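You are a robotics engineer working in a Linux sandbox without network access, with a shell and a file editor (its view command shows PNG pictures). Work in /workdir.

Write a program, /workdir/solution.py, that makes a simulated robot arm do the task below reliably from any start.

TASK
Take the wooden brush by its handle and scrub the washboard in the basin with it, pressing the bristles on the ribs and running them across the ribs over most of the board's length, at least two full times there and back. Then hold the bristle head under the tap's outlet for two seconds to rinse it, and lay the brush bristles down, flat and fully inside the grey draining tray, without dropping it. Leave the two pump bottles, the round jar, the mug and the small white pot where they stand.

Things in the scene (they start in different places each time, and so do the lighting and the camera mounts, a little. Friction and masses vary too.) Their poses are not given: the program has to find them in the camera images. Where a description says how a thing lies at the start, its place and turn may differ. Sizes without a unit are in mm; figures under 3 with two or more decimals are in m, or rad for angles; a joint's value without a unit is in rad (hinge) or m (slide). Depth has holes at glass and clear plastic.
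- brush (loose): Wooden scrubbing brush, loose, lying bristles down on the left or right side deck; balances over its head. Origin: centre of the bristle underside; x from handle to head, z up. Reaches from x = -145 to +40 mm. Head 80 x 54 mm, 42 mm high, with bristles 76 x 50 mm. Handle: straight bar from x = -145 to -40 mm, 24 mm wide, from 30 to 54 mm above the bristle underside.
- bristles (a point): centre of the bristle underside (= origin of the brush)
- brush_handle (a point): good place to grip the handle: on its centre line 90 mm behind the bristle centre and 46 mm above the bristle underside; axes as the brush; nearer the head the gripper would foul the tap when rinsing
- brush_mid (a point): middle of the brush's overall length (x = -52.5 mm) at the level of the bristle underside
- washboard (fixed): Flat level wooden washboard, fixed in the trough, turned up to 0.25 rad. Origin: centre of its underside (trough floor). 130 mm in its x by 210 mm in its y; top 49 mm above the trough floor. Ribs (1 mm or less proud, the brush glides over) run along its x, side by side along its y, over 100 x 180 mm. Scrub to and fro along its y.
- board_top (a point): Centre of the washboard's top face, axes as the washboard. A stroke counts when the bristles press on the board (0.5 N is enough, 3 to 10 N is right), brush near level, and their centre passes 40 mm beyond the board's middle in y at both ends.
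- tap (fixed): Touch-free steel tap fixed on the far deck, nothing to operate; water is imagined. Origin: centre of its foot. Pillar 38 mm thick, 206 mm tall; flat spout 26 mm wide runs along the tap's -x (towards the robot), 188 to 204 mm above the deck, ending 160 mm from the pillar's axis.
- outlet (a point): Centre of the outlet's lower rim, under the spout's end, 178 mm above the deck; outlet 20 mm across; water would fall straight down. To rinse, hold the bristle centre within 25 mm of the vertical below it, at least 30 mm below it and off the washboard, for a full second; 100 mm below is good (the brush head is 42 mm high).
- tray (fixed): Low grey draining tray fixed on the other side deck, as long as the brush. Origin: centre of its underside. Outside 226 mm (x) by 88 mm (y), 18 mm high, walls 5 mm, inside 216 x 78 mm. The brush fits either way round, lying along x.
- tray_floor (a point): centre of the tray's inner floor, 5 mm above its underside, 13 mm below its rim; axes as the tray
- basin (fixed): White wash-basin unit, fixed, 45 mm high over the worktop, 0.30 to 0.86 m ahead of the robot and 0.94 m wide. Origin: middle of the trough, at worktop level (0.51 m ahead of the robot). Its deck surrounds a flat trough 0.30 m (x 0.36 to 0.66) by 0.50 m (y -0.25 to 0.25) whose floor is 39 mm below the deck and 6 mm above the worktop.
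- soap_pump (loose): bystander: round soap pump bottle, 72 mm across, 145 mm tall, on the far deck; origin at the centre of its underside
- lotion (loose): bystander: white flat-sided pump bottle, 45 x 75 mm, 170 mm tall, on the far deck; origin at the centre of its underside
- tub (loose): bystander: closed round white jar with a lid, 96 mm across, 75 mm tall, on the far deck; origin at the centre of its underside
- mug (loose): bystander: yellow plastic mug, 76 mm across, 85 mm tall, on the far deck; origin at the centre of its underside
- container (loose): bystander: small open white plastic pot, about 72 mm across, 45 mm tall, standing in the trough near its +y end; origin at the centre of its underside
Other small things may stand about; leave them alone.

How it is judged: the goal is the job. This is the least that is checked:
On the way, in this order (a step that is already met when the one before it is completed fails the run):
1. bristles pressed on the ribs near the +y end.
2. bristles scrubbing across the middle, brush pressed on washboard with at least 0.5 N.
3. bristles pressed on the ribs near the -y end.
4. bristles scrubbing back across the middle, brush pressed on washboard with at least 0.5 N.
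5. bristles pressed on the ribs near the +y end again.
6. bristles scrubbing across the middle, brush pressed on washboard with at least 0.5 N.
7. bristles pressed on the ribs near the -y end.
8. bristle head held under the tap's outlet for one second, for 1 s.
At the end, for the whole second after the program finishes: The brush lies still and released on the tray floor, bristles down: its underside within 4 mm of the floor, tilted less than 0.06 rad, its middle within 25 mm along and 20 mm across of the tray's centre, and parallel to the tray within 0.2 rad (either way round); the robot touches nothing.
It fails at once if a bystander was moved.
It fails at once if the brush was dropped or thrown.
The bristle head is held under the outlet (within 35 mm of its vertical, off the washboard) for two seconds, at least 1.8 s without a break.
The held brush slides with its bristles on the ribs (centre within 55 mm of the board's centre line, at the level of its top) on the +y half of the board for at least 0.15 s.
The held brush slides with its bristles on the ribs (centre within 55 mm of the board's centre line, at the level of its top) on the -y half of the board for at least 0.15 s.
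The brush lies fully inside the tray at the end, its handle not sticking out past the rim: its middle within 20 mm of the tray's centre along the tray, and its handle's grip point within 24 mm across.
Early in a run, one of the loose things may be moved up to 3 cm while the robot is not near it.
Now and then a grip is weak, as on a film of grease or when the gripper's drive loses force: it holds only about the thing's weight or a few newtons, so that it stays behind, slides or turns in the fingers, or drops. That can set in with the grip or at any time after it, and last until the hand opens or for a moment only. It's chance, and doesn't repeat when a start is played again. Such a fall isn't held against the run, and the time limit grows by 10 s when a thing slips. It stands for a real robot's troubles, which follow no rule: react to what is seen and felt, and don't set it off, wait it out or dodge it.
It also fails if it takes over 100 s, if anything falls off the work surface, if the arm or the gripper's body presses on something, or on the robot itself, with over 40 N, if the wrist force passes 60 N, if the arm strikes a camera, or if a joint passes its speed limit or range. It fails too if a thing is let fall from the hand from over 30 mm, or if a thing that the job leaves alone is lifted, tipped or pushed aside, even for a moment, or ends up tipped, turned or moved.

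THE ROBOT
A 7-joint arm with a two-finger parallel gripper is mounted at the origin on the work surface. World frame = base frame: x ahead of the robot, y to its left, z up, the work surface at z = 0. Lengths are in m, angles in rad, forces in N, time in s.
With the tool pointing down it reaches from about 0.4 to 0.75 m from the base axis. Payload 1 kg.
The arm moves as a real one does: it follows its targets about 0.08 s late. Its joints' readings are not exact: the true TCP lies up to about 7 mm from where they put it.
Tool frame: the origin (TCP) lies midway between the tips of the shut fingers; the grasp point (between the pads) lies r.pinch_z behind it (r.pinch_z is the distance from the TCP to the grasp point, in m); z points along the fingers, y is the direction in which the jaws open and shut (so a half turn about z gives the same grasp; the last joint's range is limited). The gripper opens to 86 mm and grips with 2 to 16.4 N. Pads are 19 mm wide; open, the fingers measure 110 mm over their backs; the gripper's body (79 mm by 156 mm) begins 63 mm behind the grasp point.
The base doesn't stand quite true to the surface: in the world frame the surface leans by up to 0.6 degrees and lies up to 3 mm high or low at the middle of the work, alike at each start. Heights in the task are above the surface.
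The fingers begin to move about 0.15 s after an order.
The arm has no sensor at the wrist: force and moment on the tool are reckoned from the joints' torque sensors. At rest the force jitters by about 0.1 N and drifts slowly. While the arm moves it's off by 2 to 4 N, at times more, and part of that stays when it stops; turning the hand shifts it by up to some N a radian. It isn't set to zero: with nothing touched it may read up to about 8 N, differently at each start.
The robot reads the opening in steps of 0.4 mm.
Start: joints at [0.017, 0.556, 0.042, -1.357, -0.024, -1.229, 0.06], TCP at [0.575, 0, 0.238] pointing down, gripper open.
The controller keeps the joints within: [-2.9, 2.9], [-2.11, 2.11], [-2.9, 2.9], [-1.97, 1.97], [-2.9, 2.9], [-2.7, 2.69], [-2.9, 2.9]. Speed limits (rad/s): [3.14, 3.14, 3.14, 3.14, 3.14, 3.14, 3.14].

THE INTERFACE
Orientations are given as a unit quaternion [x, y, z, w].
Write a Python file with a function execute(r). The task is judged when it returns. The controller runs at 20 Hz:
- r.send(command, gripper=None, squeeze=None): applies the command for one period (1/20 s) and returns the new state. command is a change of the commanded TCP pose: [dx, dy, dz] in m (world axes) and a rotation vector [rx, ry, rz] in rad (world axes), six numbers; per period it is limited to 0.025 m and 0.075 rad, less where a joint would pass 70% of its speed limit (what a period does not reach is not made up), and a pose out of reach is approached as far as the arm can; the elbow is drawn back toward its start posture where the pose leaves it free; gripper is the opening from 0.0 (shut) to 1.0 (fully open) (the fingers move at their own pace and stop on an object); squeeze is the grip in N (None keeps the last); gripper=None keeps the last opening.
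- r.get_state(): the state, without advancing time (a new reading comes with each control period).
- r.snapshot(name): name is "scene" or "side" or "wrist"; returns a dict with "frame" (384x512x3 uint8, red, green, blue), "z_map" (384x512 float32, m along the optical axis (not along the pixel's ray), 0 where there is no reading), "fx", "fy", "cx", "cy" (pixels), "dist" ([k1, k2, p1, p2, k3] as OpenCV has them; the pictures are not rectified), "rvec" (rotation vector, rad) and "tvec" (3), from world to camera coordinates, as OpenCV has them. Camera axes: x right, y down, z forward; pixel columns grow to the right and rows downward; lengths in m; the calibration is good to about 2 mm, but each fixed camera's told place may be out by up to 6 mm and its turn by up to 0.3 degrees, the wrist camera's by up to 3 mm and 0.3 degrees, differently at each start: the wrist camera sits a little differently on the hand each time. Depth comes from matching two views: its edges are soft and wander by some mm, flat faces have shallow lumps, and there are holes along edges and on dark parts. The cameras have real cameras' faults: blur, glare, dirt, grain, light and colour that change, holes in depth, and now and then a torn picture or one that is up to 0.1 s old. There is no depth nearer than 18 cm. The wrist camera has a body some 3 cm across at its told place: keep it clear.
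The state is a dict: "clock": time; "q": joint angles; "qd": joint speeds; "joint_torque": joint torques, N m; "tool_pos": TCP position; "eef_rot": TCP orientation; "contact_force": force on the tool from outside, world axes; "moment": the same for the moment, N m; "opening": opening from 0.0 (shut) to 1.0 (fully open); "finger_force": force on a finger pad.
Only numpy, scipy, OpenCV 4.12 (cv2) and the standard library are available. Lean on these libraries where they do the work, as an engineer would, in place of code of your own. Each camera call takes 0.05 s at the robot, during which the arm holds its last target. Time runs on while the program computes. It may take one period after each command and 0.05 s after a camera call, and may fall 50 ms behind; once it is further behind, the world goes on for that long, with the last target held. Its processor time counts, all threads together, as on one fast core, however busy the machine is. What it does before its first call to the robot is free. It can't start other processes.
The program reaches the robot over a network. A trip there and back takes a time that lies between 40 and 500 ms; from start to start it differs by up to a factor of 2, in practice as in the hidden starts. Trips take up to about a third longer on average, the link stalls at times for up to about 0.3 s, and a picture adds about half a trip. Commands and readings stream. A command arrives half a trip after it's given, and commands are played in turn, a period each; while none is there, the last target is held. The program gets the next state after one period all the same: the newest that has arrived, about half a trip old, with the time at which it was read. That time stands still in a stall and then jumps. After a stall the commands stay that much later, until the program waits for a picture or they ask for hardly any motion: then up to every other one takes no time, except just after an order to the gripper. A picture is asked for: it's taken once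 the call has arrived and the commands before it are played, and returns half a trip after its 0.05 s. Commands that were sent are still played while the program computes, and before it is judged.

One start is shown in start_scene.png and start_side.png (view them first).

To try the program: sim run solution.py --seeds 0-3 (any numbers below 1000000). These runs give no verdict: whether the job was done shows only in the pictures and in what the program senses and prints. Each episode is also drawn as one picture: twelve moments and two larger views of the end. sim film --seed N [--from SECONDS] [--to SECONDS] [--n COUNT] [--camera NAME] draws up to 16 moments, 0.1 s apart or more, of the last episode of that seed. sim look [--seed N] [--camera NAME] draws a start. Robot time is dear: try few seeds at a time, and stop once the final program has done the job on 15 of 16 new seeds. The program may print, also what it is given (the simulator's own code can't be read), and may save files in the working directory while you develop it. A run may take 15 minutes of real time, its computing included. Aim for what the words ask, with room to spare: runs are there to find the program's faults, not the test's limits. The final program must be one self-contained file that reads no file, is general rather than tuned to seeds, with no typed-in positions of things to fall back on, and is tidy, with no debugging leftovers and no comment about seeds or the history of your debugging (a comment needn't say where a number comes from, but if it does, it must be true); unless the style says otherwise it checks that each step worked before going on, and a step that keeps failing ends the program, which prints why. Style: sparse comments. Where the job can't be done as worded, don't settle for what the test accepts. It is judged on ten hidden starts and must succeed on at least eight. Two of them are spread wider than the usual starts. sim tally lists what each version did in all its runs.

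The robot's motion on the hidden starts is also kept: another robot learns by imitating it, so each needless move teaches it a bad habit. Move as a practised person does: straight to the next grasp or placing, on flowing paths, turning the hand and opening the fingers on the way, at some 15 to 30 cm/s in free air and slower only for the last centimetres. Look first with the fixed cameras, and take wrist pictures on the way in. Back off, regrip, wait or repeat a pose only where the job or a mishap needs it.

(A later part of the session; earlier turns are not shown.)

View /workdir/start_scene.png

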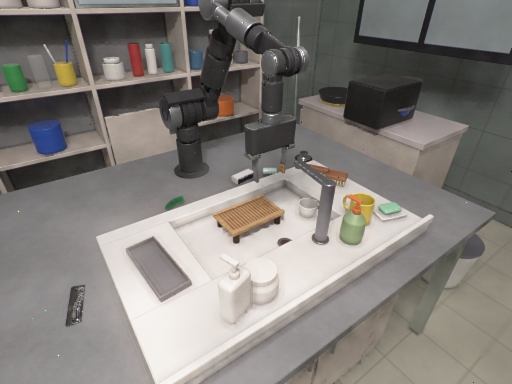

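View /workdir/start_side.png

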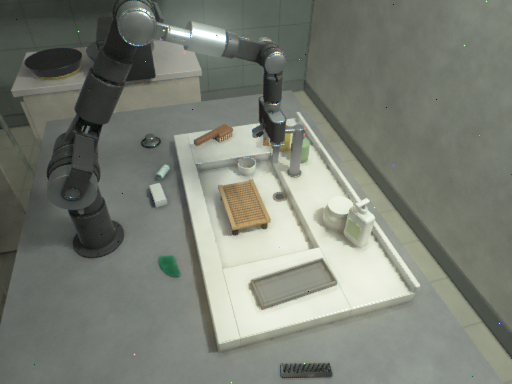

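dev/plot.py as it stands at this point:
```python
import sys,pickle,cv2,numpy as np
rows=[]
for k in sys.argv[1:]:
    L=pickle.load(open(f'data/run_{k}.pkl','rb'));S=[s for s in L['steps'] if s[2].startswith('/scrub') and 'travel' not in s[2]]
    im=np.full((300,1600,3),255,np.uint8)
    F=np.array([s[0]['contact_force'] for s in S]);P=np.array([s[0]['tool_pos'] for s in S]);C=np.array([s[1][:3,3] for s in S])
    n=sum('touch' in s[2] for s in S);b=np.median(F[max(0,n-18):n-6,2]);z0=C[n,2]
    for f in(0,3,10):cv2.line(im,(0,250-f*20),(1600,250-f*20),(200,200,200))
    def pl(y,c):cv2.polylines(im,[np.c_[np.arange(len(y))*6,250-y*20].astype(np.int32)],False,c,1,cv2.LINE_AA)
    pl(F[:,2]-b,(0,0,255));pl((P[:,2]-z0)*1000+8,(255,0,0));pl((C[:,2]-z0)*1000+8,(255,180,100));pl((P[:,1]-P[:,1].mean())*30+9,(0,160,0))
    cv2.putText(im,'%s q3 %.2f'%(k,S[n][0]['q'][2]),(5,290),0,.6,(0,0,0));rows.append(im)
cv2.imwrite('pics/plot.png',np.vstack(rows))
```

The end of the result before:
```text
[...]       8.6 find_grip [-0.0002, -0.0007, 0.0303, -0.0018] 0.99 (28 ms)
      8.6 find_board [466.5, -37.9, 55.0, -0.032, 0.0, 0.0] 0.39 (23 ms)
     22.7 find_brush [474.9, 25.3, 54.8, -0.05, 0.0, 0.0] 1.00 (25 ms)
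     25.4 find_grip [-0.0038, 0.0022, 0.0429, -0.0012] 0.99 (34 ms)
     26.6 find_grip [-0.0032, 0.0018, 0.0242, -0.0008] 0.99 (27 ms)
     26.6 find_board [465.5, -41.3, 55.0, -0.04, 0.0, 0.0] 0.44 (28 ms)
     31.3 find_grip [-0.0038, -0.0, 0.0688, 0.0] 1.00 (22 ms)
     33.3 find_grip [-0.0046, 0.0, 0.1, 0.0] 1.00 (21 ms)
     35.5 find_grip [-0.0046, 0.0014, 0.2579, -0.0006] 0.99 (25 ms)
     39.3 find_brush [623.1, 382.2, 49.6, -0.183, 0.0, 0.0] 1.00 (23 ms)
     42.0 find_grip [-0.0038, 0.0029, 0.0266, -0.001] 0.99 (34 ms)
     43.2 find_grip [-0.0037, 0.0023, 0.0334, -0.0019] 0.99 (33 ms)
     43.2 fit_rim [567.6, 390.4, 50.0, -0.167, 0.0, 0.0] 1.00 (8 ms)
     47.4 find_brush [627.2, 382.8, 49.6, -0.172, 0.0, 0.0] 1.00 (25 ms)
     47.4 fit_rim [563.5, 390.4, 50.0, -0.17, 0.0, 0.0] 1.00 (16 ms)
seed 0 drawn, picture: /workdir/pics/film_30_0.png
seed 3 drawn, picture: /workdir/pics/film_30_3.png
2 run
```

```bash
cd /workdir; python3 dev/plot.py 302070 304961; cat > dev/dump.py <<'E'
import sys,pickle,numpy as np
np.set_printoptions(precision=1,suppress=True,linewidth=200)
L=pickle.load(open(f'data/run_{sys.argv[1]}.pkl','rb'));a,b=map(float,sys.argv[2:4]);n=int(sys.argv[4]) if len(sys.argv)>4 else 1
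for s,T,tag,c in L['steps'][::n]:
    if a<=s['clock']<=b:print('%.2f'%s['clock'],tag,T[:3,3]*1000,s['tool_pos']*1000,'F',s['contact_force'],'gap %.1f ff %.1f q3 %.2f'%(s['opening']*86,s['finger_force'],s['q'][2]))
E
python3 dev/dump.py 302070 3.5 8 2; python3 dev/dump.py 302070 15.5 18 2;  python3 dev/dump.py 304961 29 36 5
```

View /workdir/pics/plot.png

View /workdir/pics/film_30_3.png

```text
3.79 /pick [483.1 372.8 169.9] [482.8 373.6 170.7] F [-0.1  1.2 -2.1] gap 53.5 ff 0.0 q3 0.09
3.88 /pick [482.7 373.  166.6] [482.7 373.6 170.6] F [ 0.   1.  -2.1] gap 53.5 ff 0.0 q3 0.09
3.98 /pick [481.8 373.6 156.7] [483.1 373.  170.7] F [-0.3  1.5 -1.9] gap 53.5 ff 0.0 q3 0.09
4.08 /pick [480.6 374.3 140. ] [483.9 372.9 170.2] F [-0.3  1.8 -1.8] gap 53.5 ff 0.0 q3 0.09
4.18 /pick [479.6 375.  120.3] [485.8 375.4 167.4] F [ 0.7  2.2 -1.4] gap 53.5 ff 0.0 q3 0.09
4.27 /pick [479.  375.4 100.8] [484.9 376.  157.8] F [ 1.6  1.  -1.6] gap 53.5 ff 0.0 q3 0.08
4.38 /pick [478.7 375.5  85. ] [482.  376.3 135.3] F [-0.2  0.9 -2.4] gap 53.5 ff 0.0 q3 0.08
4.47 /pick [478.7 375.5  76.4] [480.9 377.  116.7] F [ 1.3  1.6 -1.3] gap 53.5 ff 0.0 q3 0.07
4.58 /pick [478.7 375.5  73.9] [479.9 377.   97.2] F [1.8 4.3 5.8] gap 53.5 ff 6.1 q3 0.07
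4.69 /pick/fingers [478.7 375.5  73.7] [479.8 377.1  83.4] F [-3.9  1.6 15.3] gap 53.5 ff 9.0 q3 0.06
4.78 /pick/fingers [478.7 375.5  73.7] [482.  377.9  83.1] F [-4.7  0.2 23.5] gap 53.5 ff 13.2 q3 0.06
5.77 /pick/travel [478.7 375.5  74.1] [486.1 375.   83.2] F [-1.6 -3.7 19.5] gap 0.4 ff 10.6 q3 0.05
5.86 /pick/travel [478.7 375.5  77.3] [486.1 375.   83.2] F [-1.5 -3.5 19.7] gap 0.4 ff 10.6 q3 0.05
5.97 /pick/travel [478.7 375.5  85.9] [486.1 375.   83.2] F [-1.6 -3.9 19.8] gap 0.4 ff 10.6 q3 0.05
6.07 /pick/travel [478.9 375.5  90.9] [486.1 375.   83.2] F [-1.4 -3.6 19.7] gap 0.4 ff 10.6 q3 0.05
6.16 /pick/travel [481.4 375.4  91.7] [486.  374.8  83.3] F [ 2.9 -1.  12.5] gap 0.4 ff 6.8 q3 0.05
6.27 /pick/travel [484.9 375.1  92.8] [478.7 373.6  84.3] F [ 0.4  0.9 -3.3] gap 0.4 ff 0.1 q3 0.06
6.37 /pick/travel [486.1 375.   93.2] [478.5 374.1  86.8] F [ 1.1  2.6 -0.7] gap 0.4 ff 0.7 q3 0.06
6.47 /let_go/fingers [486.1 375.   93.2] [480.1 373.6  88. ] F [ 0.5  1.  -1.2] gap 0.4 ff 0.4 q3 0.06
6.57 /let_go/fingers [486.1 375.   93.2] [482.4 376.5  90.5] F [-0.1  1.6 -1.4] gap 0.4 ff 0.6 q3 0.05
6.67 /let_go/fingers [486.1 375.   93.2] [485.1 375.9  92.6] F [ 0.   2.4 -0.3] gap 0.4 ff 0.8 q3 0.05
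6.77 /let_go/fingers [486.1 375.   93.2] [485.4 375.8  92.9] F [ 0.4  2.5 -1.5] gap 0.4 ff 0.5 q3 0.05
6.87 /let_go/fingers [486.1 375.   93.2] [486.  375.4  93.3] F [ 0.2  3.2 -1.9] gap 11.8 ff 0.5 q3 0.05
6.97 /let_go/fingers [486.1 375.   93.2] [486.5 374.9  93.4] F [ 0.4  2.7 -1.6] gap 29.1 ff 0.3 q3 0.05
7.08 /let_go/fingers [486.1 375.   93.2] [486.6 374.8  93.5] F [ 0.5  2.8 -1.8] gap 48.1 ff 0.3 q3 0.05
7.16 /pick/travel [486.1 375.   93.5] [486.8 374.5  93.6] F [ 0.5  2.9 -1.3] gap 52.4 ff 0.3 q3 0.05
7.27 /pick/travel [486.1 375.   96.8] [486.8 374.8  93.7] F [ 0.8  3.  -1.8] gap 53.1 ff 0.2 q3 0.05
7.36 /pick/travel [486.1 375.  104.9] [486.6 375.   93.7] F [ 1.1  2.4 -2.1] gap 53.5 ff 0.2 q3 0.05
7.47 /pick/travel [486.1 375.  113.2] [486.2 374.7  94.2] F [ 1.8  1.9 -2.9] gap 53.5 ff 0.2 q3 0.05
7.57 /pick/travel [486.1 375.  119.2] [485.8 374.2  98.9] F [ 1.8  2.5 -2.7] gap 53.5 ff 0.0 q3 0.05
7.67 /pick/travel [486.2 375.  124.4] [486.2 374.2 109.2] F [ 1.1  2.3 -2.6] gap 53.5 ff 0.0 q3 0.05
7.76 /pick/travel [486.6 374.9 128.8] [486.2 374.8 116.8] F [ 1.5  2.  -2.1] gap 53.5 ff 0.0 q3 0.06
7.88 /pick/travel [487.7 374.6 132.5] [486.1 375.3 123.5] F [ 0.2  1.6 -2.1] gap 53.5 ff 0.0 q3 0.08
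7.97 /pick/travel [489.3 374.2 135.6] [487.1 375.9 128.9] F [-1.4  0.9 -2.1] gap 53.5 ff 0.0 q3 0.10
15.53 /pick [493.8 352.  161.9] [494.  351.8 170. ] F [-2.1  0.7 -2.2] gap 53.5 ff 0.0 q3 -0.14
15.62 /pick [493.5 352.6 148.2] [494.1 351.9 169.7] F [-1.2  1.1 -1.9] gap 53.5 ff 0.0 q3 -0.14
15.72 /pick [493.1 353.3 129.5] [494.5 352.  167.6] F [-0.2  1.9 -1.5] gap 53.5 ff 0.0 q3 -0.13
15.82 /pick [492.9 353.8 109.6] [495.3 353.1 161.7] F [-2.6  1.1 -1. ] gap 53.5 ff 0.0 q3 -0.12
15.91 /pick [492.8 354.   91.5] [494.6 353.7 149.6] F [-2.4  2.6 -1.7] gap 53.5 ff 0.0 q3 -0.12
16.03 /pick [492.8 354.1  79.2] [494.  354.  124.8] F [-0.2  1.4 -1.8] gap 53.5 ff 0.0 q3 -0.11
16.12 /pick [492.8 354.1  74.3] [493.5 353.9 106.1] F [-1.9  1.9 -2.3] gap 53.5 ff 0.0 q3 -0.11
16.23 /pick/fingers [492.8 354.1  73.5] [492.9 353.9  88.8] F [-1.   1.8 -1.5] gap 53.5 ff 0.0 q3 -0.11
16.32 /pick/fingers [492.8 354.1  73.5] [492.2 354.2  78.6] F [-2.4  1.6 -1.9] gap 53.5 ff 0.0 q3 -0.10
16.40 /pick/fingers [492.8 354.1  73.5] [492.4 354.3  75.2] F [-2.5  1.1 -2.3] gap 53.5 ff 0.0 q3 -0.10
16.52 /pick/fingers [492.8 354.1  73.5] [493.5 354.5  74.9] F [-1.2  1.7 -1.9] gap 53.5 ff 0.0 q3 -0.09
16.63 /pick/fingers [492.8 354.1  73.5] [492.7 354.1  73.6] F [-1.7  2.2 -2.5] gap 48.1 ff 0.0 q3 -0.09
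16.73 /pick/fingers [492.8 354.1  73.5] [492.8 354.1  73.3] F [-1.5  2.4 -2.5] gap 33.4 ff 0.0 q3 -0.08
16.82 /pick [492.8 354.1  73.5] [492.6 354.   72.8] F [-1.4  2.  -1.5] gap 24.0 ff 16.3 q3 -0.08
16.93 /pick [492.8 354.1  74.7] [492.6 354.   72.7] F [-2.   1.3  1.6] gap 24.0 ff 16.3 q3 -0.07
17.02 /pick [492.8 354.1  81. ] [492.8 354.2  72. ] F [-0.4  1.5 -1.1] gap 24.0 ff 9.6 q3 -0.07
17.12 /pick [492.8 354.1  93.4] [491.9 353.6  71.5] F [-0.6  2.1 -2. ] gap 24.0 ff 8.1 q3 -0.07
17.23 /pick [492.8 354.1 105.3] [492.1 353.7  73.5] F [-0.9  1.6 -2.8] gap 24.0 ff 8.1 q3 -0.06
17.32 /pick [492.8 354.1 110.6] [490.6 352.5  79.6] F [-0.9  1.3 -4.1] gap 24.0 ff 8.1 q3 -0.06
17.43 /pick [492.8 354.1 111.5] [490.  351.8  93.8] F [-1.8  0.6 -3.5] gap 24.0 ff 8.1 q3 -0.05
17.51 /pick [492.8 354.1 111.5] [492.6 353.1 105.4] F [-1.2 -0.4 -2.8] gap 7.2 ff 0.0 q3 -0.05
17.62 /let_go/fingers [492.8 354.1 111.5] [493.5 354.1 112.9] F [-2.   1.5 -3.8] gap 0.7 ff 0.0 q3 -0.05
17.73 /let_go/fingers [492.8 354.1 111.5] [492.4 354.  112.1] F [-2.3  2.2 -4.2] gap 0.4 ff 0.0 q3 -0.04
17.82 /let_go/fingers [492.8 354.1 111.5] [493.1 354.2 112.5] F [-2.1  2.4 -3. ] gap 0.4 ff 0.0 q3 -0.04
17.92 /let_go/fingers [492.8 354.1 111.5] [492.9 354.1 111.8] F [-2.   2.3 -3.6] gap 0.4 ff 0.0 q3 -0.04
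29.00 /scrub [378.7 -96.4  85. ] [376.3 -63.2  82.4] F [1.4 1.  2.9] gap 24.0 ff 16.4 q3 -0.83
29.25 /rinse/travel [ 378.5 -101.6   86.5] [373.5 -95.1  81.9] F [-0.8  0.7  0.7] gap 24.0 ff 16.4 q3 -0.82
29.51 /rinse/travel [ 378.5 -101.6  116. ] [ 376.8 -102.2   84.7] F [ 1.5  0.2 -0.8] gap 24.0 ff 16.4 q3 -0.82
29.76 /rinse/travel [387.6 -85.7 153.4] [ 377.7 -100.7  110.2] F [ 1.2  0.2 -3. ] gap 24.0 ff 16.4 q3 -0.86
29.98 /rinse/travel [417.1 -34.3 157.1] [382.9 -93.  150.1] F [ 0.6 -0.6 -1. ] gap 24.0 ff 16.4 q3 -0.93
30.26 /rinse/travel [448.9  21.  160.1] [412.9 -39.3 159.4] F [ 1.  -0.3 -2.7] gap 24.0 ff 16.4 q3 -0.95
30.50 /rinse/travel [476.   68.3 162.7] [444.1  12.7 163.4] F [-0.5 -0.1 -3.5] gap 24.0 ff 16.4 q3 -0.91
30.74 /rinse/travel [483.3  81.  163.4] [472.3  61.6 166.1] F [ 1.5  1.1 -1.4] gap 24.0 ff 16.4 q3 -0.85
31.88 /rinse [483.4  81.1 163.4] [483.5  81.1 164.5] F [ 0.9 -0.1 -1.9] gap 24.0 ff 16.4 q3 -0.73
32.12 /rinse [483.4  81.1 163.4] [483.8  81.  163.6] F [ 1.4 -0.8 -1.5] gap 24.0 ff 16.4 q3 -0.72
32.38 /rinse [483.4  81.1 163.4] [483.4  80.7 163.3] F [-0.5 -0.6 -2.7] gap 24.0 ff 16.4 q3 -0.67
32.63 /rinse [483.4  81.1 163.4] [483.3  80.9 163.8] F [-0.5 -0.7 -2.6] gap 24.0 ff 16.4 q3 -0.62
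33.32 /stow/travel [483.4  81.1 163.4] [483.3  81.1 164. ] F [ 0.2 -0.2 -2.8] gap 24.0 ff 16.4 q3 -0.53
33.58 /stow/travel [481.4  94.5 162.3] [483.5  81.  164.1] F [-0.  -0.9 -2.6] gap 24.0 ff 16.4 q3 -0.53
33.82 /stow/travel [478.3 148.8 157.9] [482.3  89.4 163. ] F [ 1.2 -1.1 -2.4] gap 24.0 ff 16.4 q3 -0.50
34.08 /stow/travel [485.3 213.2 152.7] [475.7 140.6 158.9] F [ 1.6  0.4 -2.6] gap 24.0 ff 16.4 q3 -0.46
34.32 /stow/travel [503.  275.4 147.6] [481.4 201.7 155.9] F [ 0.8  0.4 -2.2] gap 24.0 ff 16.4 q3 -0.44
34.58 /stow/travel [527.4 330.2 143.2] [499.5 266.6 150.4] F [ 0.4  0.1 -2.9] gap 24.0 ff 16.4 q3 -0.41
34.82 /stow/travel [537.9 349.4 141.6] [522.9 322.3 145.2] F [ 1.7  0.4 -1.1] gap 24.0 ff 16.4 q3 -0.36
35.52 /stow/lay_down/travel [538.2 349.9 141.6] [537.8 349.4 139.6] F [ 0.  -0.2 -1.3] gap 24.0 ff 16.4 q3 -0.28
35.77 /stow/lay_down/travel [542.3 362.3 138.8] [538.3 349.8 141.8] F [ 1.3 -0.9 -1.3] gap 24.0 ff 16.4 q3 -0.28
```

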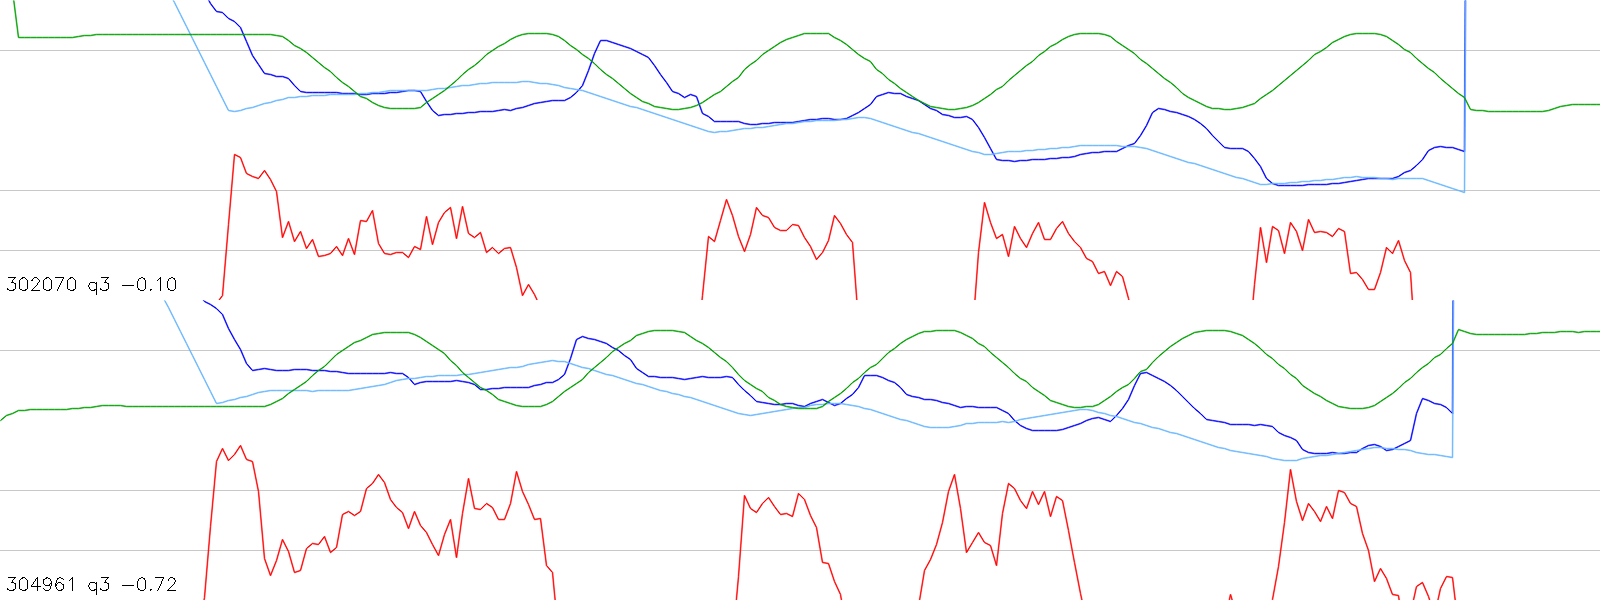

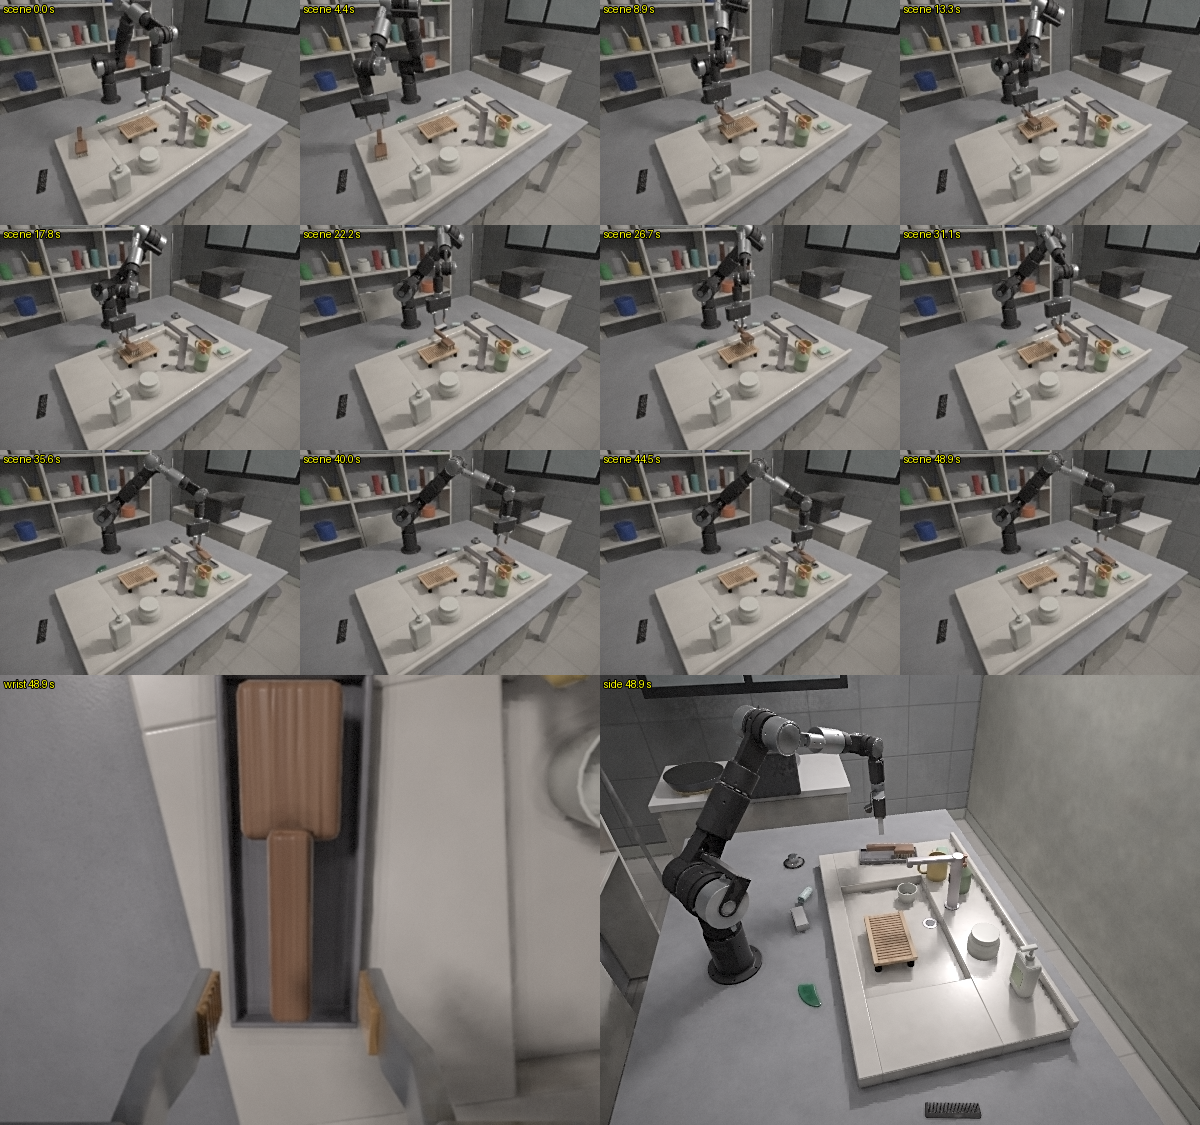

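```bash
cd /workdir; sim film --seed 0 --from 3.2 --to 4.8 --n 12 --camera wrist; python3 dev/dump.py 302070 21.3 22.8 2; python3 dev/dump.py 302070 26.3 27.8 2
```

```text
picture: /workdir/pics/part_0_0.png
21.32 /pick [492.4 353.2  73.6] [494.6 353.8  98.3] F [-2.1  3.3 -2.3] gap 53.5 ff 0.0 q3 0.01
21.43 /pick/fingers [492.4 353.2  73.4] [493.8 353.7  82.8] F [ 0.3  3.1 -3.2] gap 53.5 ff 0.0 q3 0.01
21.52 /pick/fingers [492.4 353.2  73.4] [493.2 353.5  76.2] F [-1.   2.8 -3.4] gap 53.5 ff 0.0 q3 0.01
21.62 /pick/fingers [492.4 353.2  73.4] [493.4 353.7  75.3] F [-0.7  2.  -3.2] gap 53.5 ff 0.0 q3 0.01
21.73 /pick/fingers [492.4 353.2  73.4] [493.1 354.1  75.2] F [-0.5  2.5 -3.5] gap 52.8 ff 0.0 q3 0.01
21.81 /pick/fingers [492.4 353.2  73.4] [492.6 354.   74.8] F [-0.2  2.6 -3.1] gap 43.4 ff 0.0 q3 0.01
21.93 /pick/fingers [492.4 353.2  73.4] [492.4 353.9  74.6] F [-0.8  2.7 -1.1] gap 24.0 ff 16.3 q3 0.01
22.02 /pick [492.4 353.2  73.7] [492.5 353.9  74.6] F [-1.   2.7 -1.3] gap 24.0 ff 16.4 q3 0.01
22.12 /pick [492.4 353.2  76.9] [492.6 353.6  74.5] F [-0.7  2.5 -1.8] gap 24.0 ff 9.6 q3 0.01
22.23 /pick [492.4 353.2  86.7] [492.6 353.5  74.1] F [-0.5  2.9 -3. ] gap 24.0 ff 5.4 q3 0.01
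22.33 /pick [492.4 353.2  99.9] [492.6 353.6  74.1] F [-0.5  3.  -2.5] gap 24.0 ff 5.4 q3 0.02
22.43 /pick [492.4 353.2 108.8] [490.1 351.7  74.4] F [ 0.8  3.3 -3.6] gap 24.0 ff 5.4 q3 0.02
22.52 /pick [492.4 353.2 111.4] [486.8 349.1  82.4] F [-1.5  2.4 -4.2] gap 24.0 ff 5.4 q3 0.02
22.62 /pick [492.4 353.2 111.5] [491.9 351.5 101.9] F [-0.7  1.7 -2.7] gap 12.6 ff 0.0 q3 0.02
22.73 /let_go/fingers [492.4 353.2 111.5] [493.  353.2 111.2] F [-0.5  1.2 -3.1] gap 1.4 ff 0.0 q3 0.02
26.30 /pick [488.2 354.7  74.5] [490.4 355.4 108.7] F [-0.7  1.4 -3.4] gap 53.5 ff 0.0 q3 0.03
26.40 /pick/fingers [488.2 354.7  73.6] [489.8 355.   91.1] F [-2.3  1.4 -2.3] gap 53.5 ff 0.0 q3 0.03
26.49 /pick/fingers [488.2 354.7  73.6] [489.7 354.1  80.5] F [-1.2  1.1 -2. ] gap 53.5 ff 0.0 q3 0.03
26.61 /pick/fingers [488.2 354.7  73.6] [489.5 354.   75.7] F [-1.3  0.6 -2.4] gap 53.5 ff 0.0 q3 0.03
26.70 /pick/fingers [488.2 354.7  73.6] [489.6 354.7  75.7] F [-1.6  1.2 -2.3] gap 53.5 ff 0.0 q3 0.03
26.80 /pick/fingers [488.2 354.7  73.6] [488.9 355.2  75.3] F [-0.9  0.5 -2.3] gap 49.2 ff 0.0 q3 0.03
26.90 /pick/fingers [488.2 354.7  73.6] [488.7 355.1  75.2] F [-1.2  0.  -2.2] gap 33.4 ff 0.0 q3 0.03
26.92 /pick/fingers [488.2 354.7  73.6] [488.7 355.1  75.2] F [-1.1  0.2 -2.3] gap 30.5 ff 0.0 q3 0.03
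26.92 /pick/fingers [488.2 354.7  73.6] [488.7 355.1  75.2] F [-1.1  0.2 -2.3] gap 30.5 ff 0.0 q3 0.03
27.20 /pick [488.2 354.7  73.6] [488.4 355.   74.9] F [-1.8  0.   1.1] gap 24.4 ff 16.1 q3 0.03
27.30 /pick [488.2 354.7  74.8] [488.3 355.   74.9] F [-1.7  0.   1.7] gap 24.4 ff 16.1 q3 0.03
27.40 /pick [488.2 354.7  81.1] [488.3 355.   74.8] F [-1.6 -0.1  2.5] gap 24.4 ff 16.1 q3 0.03
27.51 /pick [488.2 354.7  93.5] [488.3 355.   74.7] F [-1.6  0.   2.9] gap 24.4 ff 16.2 q3 0.03
27.60 /pick [488.2 354.7 105.4] [488.3 355.   74.8] F [-0.4  0.4  1.4] gap 24.4 ff 16.1 q3 0.03
27.71 /pick [488.2 354.7 110.6] [482.2 352.1  77.4] F [-1.2  0.7 -4.5] gap 24.4 ff 16.1 q3 0.03
27.80 /pick [488.2 354.7 111.5] [481.3 353.   90.2] F [-3.4  1.2 -4.3] gap 24.0 ff 16.4 q3 0.04
```

View /workdir/pics/part_0_0.png

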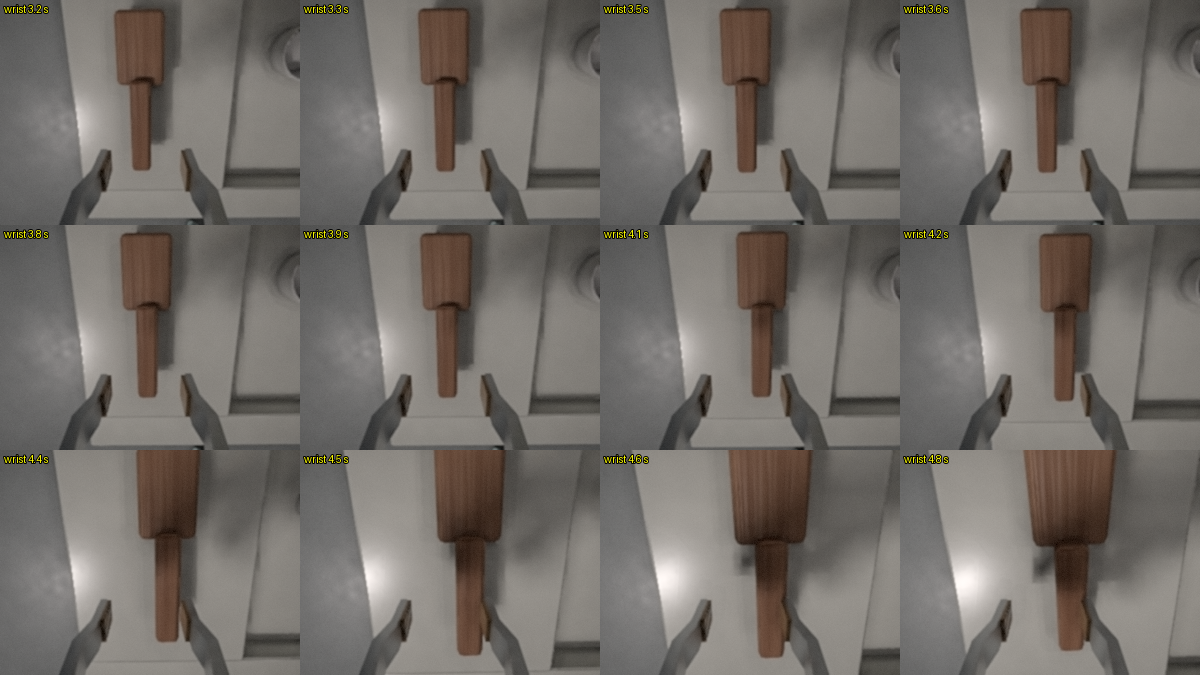

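```bash
cd /workdir; cat > dev/jp.py <<'E'
import sys,pickle,cv2,numpy as np
rows=[]
for k in sys.argv[1:]:
    L=pickle.load(open(f'data/run_{k}.pkl','rb'));S=[s for s in L['steps'] if s[2].startswith('/scrub') and 'travel' not in s[2]]
    n=next(i for i,s in enumerate(S) if s[2]=='/scrub' and i>15);S=S[n-25:n+200]
    im=np.full((640,1700,3),255,np.uint8)
    Q=np.array([s[0]['q'] for s in S]);P=np.array([s[0]['tool_pos'] for s in S]);F=np.array([s[0]['contact_force'] for s in S]);t=np.array([s[0]['clock'] for s in S]);t-=t[0]
    C=np.array([s[1][:3,3] for s in S])
    def pl(y,y0,c,name,dt=0):
        cv2.polylines(im,[np.c_[(t+dt)*150,y0-y].astype(np.int32)],False,c,1,cv2.LINE_AA);cv2.putText(im,name,(5,int(y0)),0,.5,c)
    for j,y0,sc in((0,60,200),(1,140,3000),(2,220,1000),(3,300,3000),(5,380,3000)):pl((Q[:,j]-Q[30:,j].mean())*sc,y0,(0,0,0),'q%d x%d'%(j+1,sc))
    z0=P[30:,2].mean();pl((P[:,2]-z0)*15000,480,(255,0,0),'z');pl((C[:,2]-z0)*15000,480,(255,180,0),'',.35);pl(F[:,2]*8,600,(0,0,255),'F')
    for x in range(0,1700,75):cv2.line(im,(x,0),(x,640),(225,225,225))
    rows.append(im)
cv2.imwrite('pics/plot.png',np.vstack(rows))
E
python3 dev/jp.py 302070 304961
```

View /workdir/pics/plot.png

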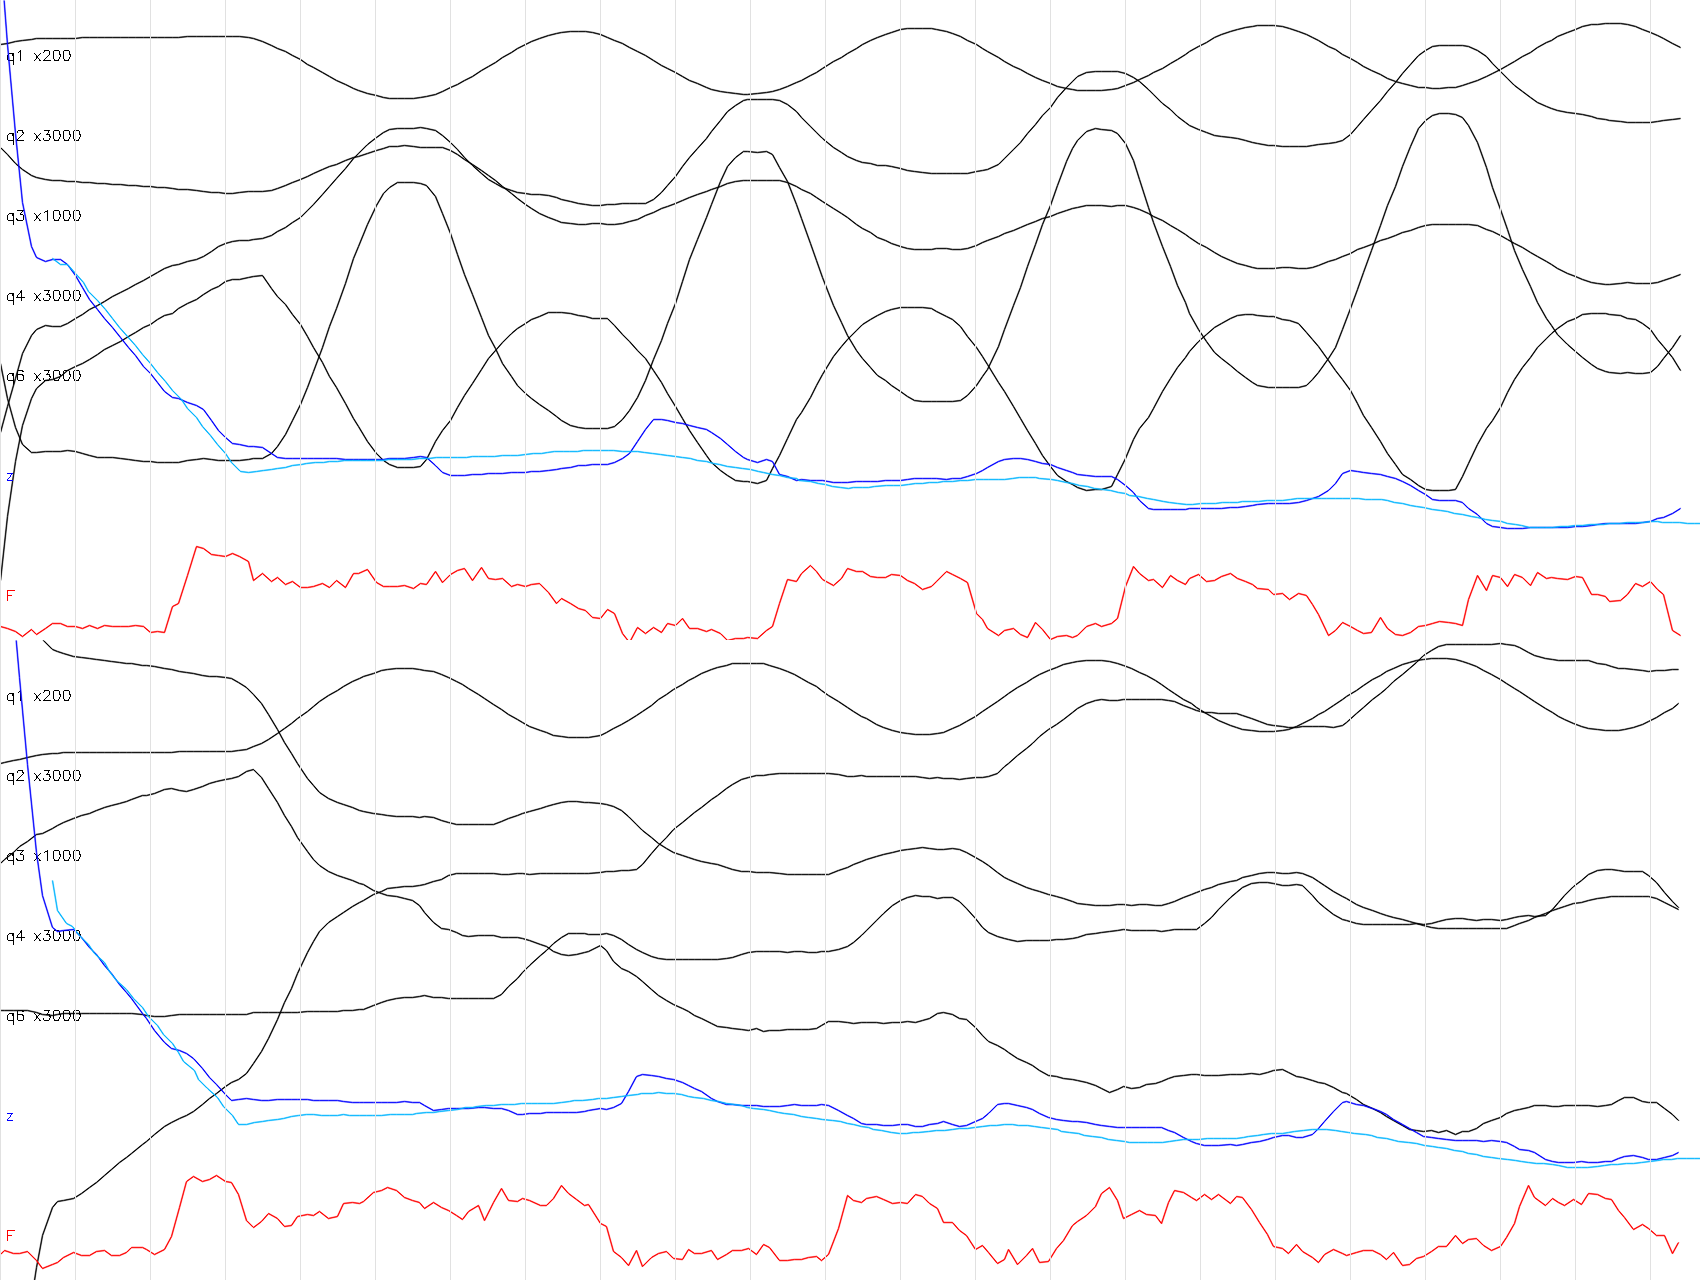

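```bash
cd /workdir; cat > dev/fr.py <<'E'
import sys,pickle,cv2,numpy as np
from scipy.spatial.transform import Rotation as Ro
from scipy.optimize import least_squares,minimize
sg=(1,1,1,-1,1,-1,1);off=np.array([[0,.0943,.2822],[0,-.0725,.4531],[0,-.0459,.3519],[0,0,.3092]])
def fk(q):
    R=np.eye(3);p=np.zeros(3);O=[];A=[]
    for i,ax in enumerate('zyzyzyz'):
        a=np.eye(3)[2 if ax=='z' else 1]*sg[i];A.append(R@a);O.append(p.copy())
        R=R@cv2.Rodrigues(a*q[i])[0]
        if i%2==0:p=p+R@off[i//2]
    J=np.array([np.r_[np.cross(a,p-o),a] for a,o in zip(A,O)]).T
    return p,R@np.diag([-1,-1,1]),J
def ik(T,q):
    q=q.copy();m=[0,1,3,4,5,6]
    for _ in range(4):
        p,R,J=fk(q);e=np.r_[T[:3,3]-p,cv2.Rodrigues(T[:3,:3]@R.T)[0].ravel()];q[m]+=np.linalg.solve(J[:,m],e)
    return q
if __name__=='__main__':
  rows=[]
  for k,a,b in(('302070',31.5,42.5),('302070',49.5,60.5),('302070',25.5,30.5),('304961',9.5,20)):
    L=pickle.load(open(f'data/run_{k}.pkl','rb'));S=[s for s in L['steps'] if a<s[0]['clock']<b]
    t=np.array([s[0]['clock'] for s in S]);Q=np.array([s[0]['q'] for s in S]);P=np.array([s[0]['tool_pos'] for s in S]);C=np.array([s[1][:3,3] for s in S]);F=np.array([s[0]['contact_force'] for s in S])
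    ts=np.arange(len(t))*.05;ts+=np.percentile(t-ts,70)
    ds=np.arange(0,.7,.01);er=[np.mean((np.interp(t-d,ts,C[:,1])-P[:,1])**2) for d in ds];d=ds[np.argmin(er)];print(k,d,min(er)**.5)
    Qc=[]
    for i in range(len(t)):
        x=np.interp(t[i]-d,ts,np.arange(len(t)));j=min(int(x),len(t)-2);w=x-j;Qc.append(ik((1-w)*S[j][1]+w*S[j+1][1],Q[i]))
    Qc=np.array(Qc);im=np.full((400,1700,3),255,np.uint8)
    def pl(y,y0,c):cv2.polylines(im,[np.c_[(t-t[0])*150,y0-y].astype(np.int32)],False,c,1,cv2.LINE_AA)
    for j,y0 in((1,100),(3,280)):
        m=Q[:,j].mean();pl((Q[:,j]-m)*2500,y0,(0,0,0));pl((Qc[:,j]-m)*2500,y0,(0,160,0));pl((Qc[:,j]-Q[:,j])*10000,y0,(255,0,0));pl(0*t,y0,(200,200,200))
    pl(F[:,2]*6,380,(0,0,255));rows.append(im)
  cv2.imwrite('pics/plot.png',np.vstack(rows))
E
python3 dev/fr.py
```

View /workdir/pics/plot.png

```text
302070 0.26 0.0017078371327956248
302070 0.36 0.00196521868112365
302070 0.51 0.0011593934105903884
304961 0.27 0.0025769916325204894
```

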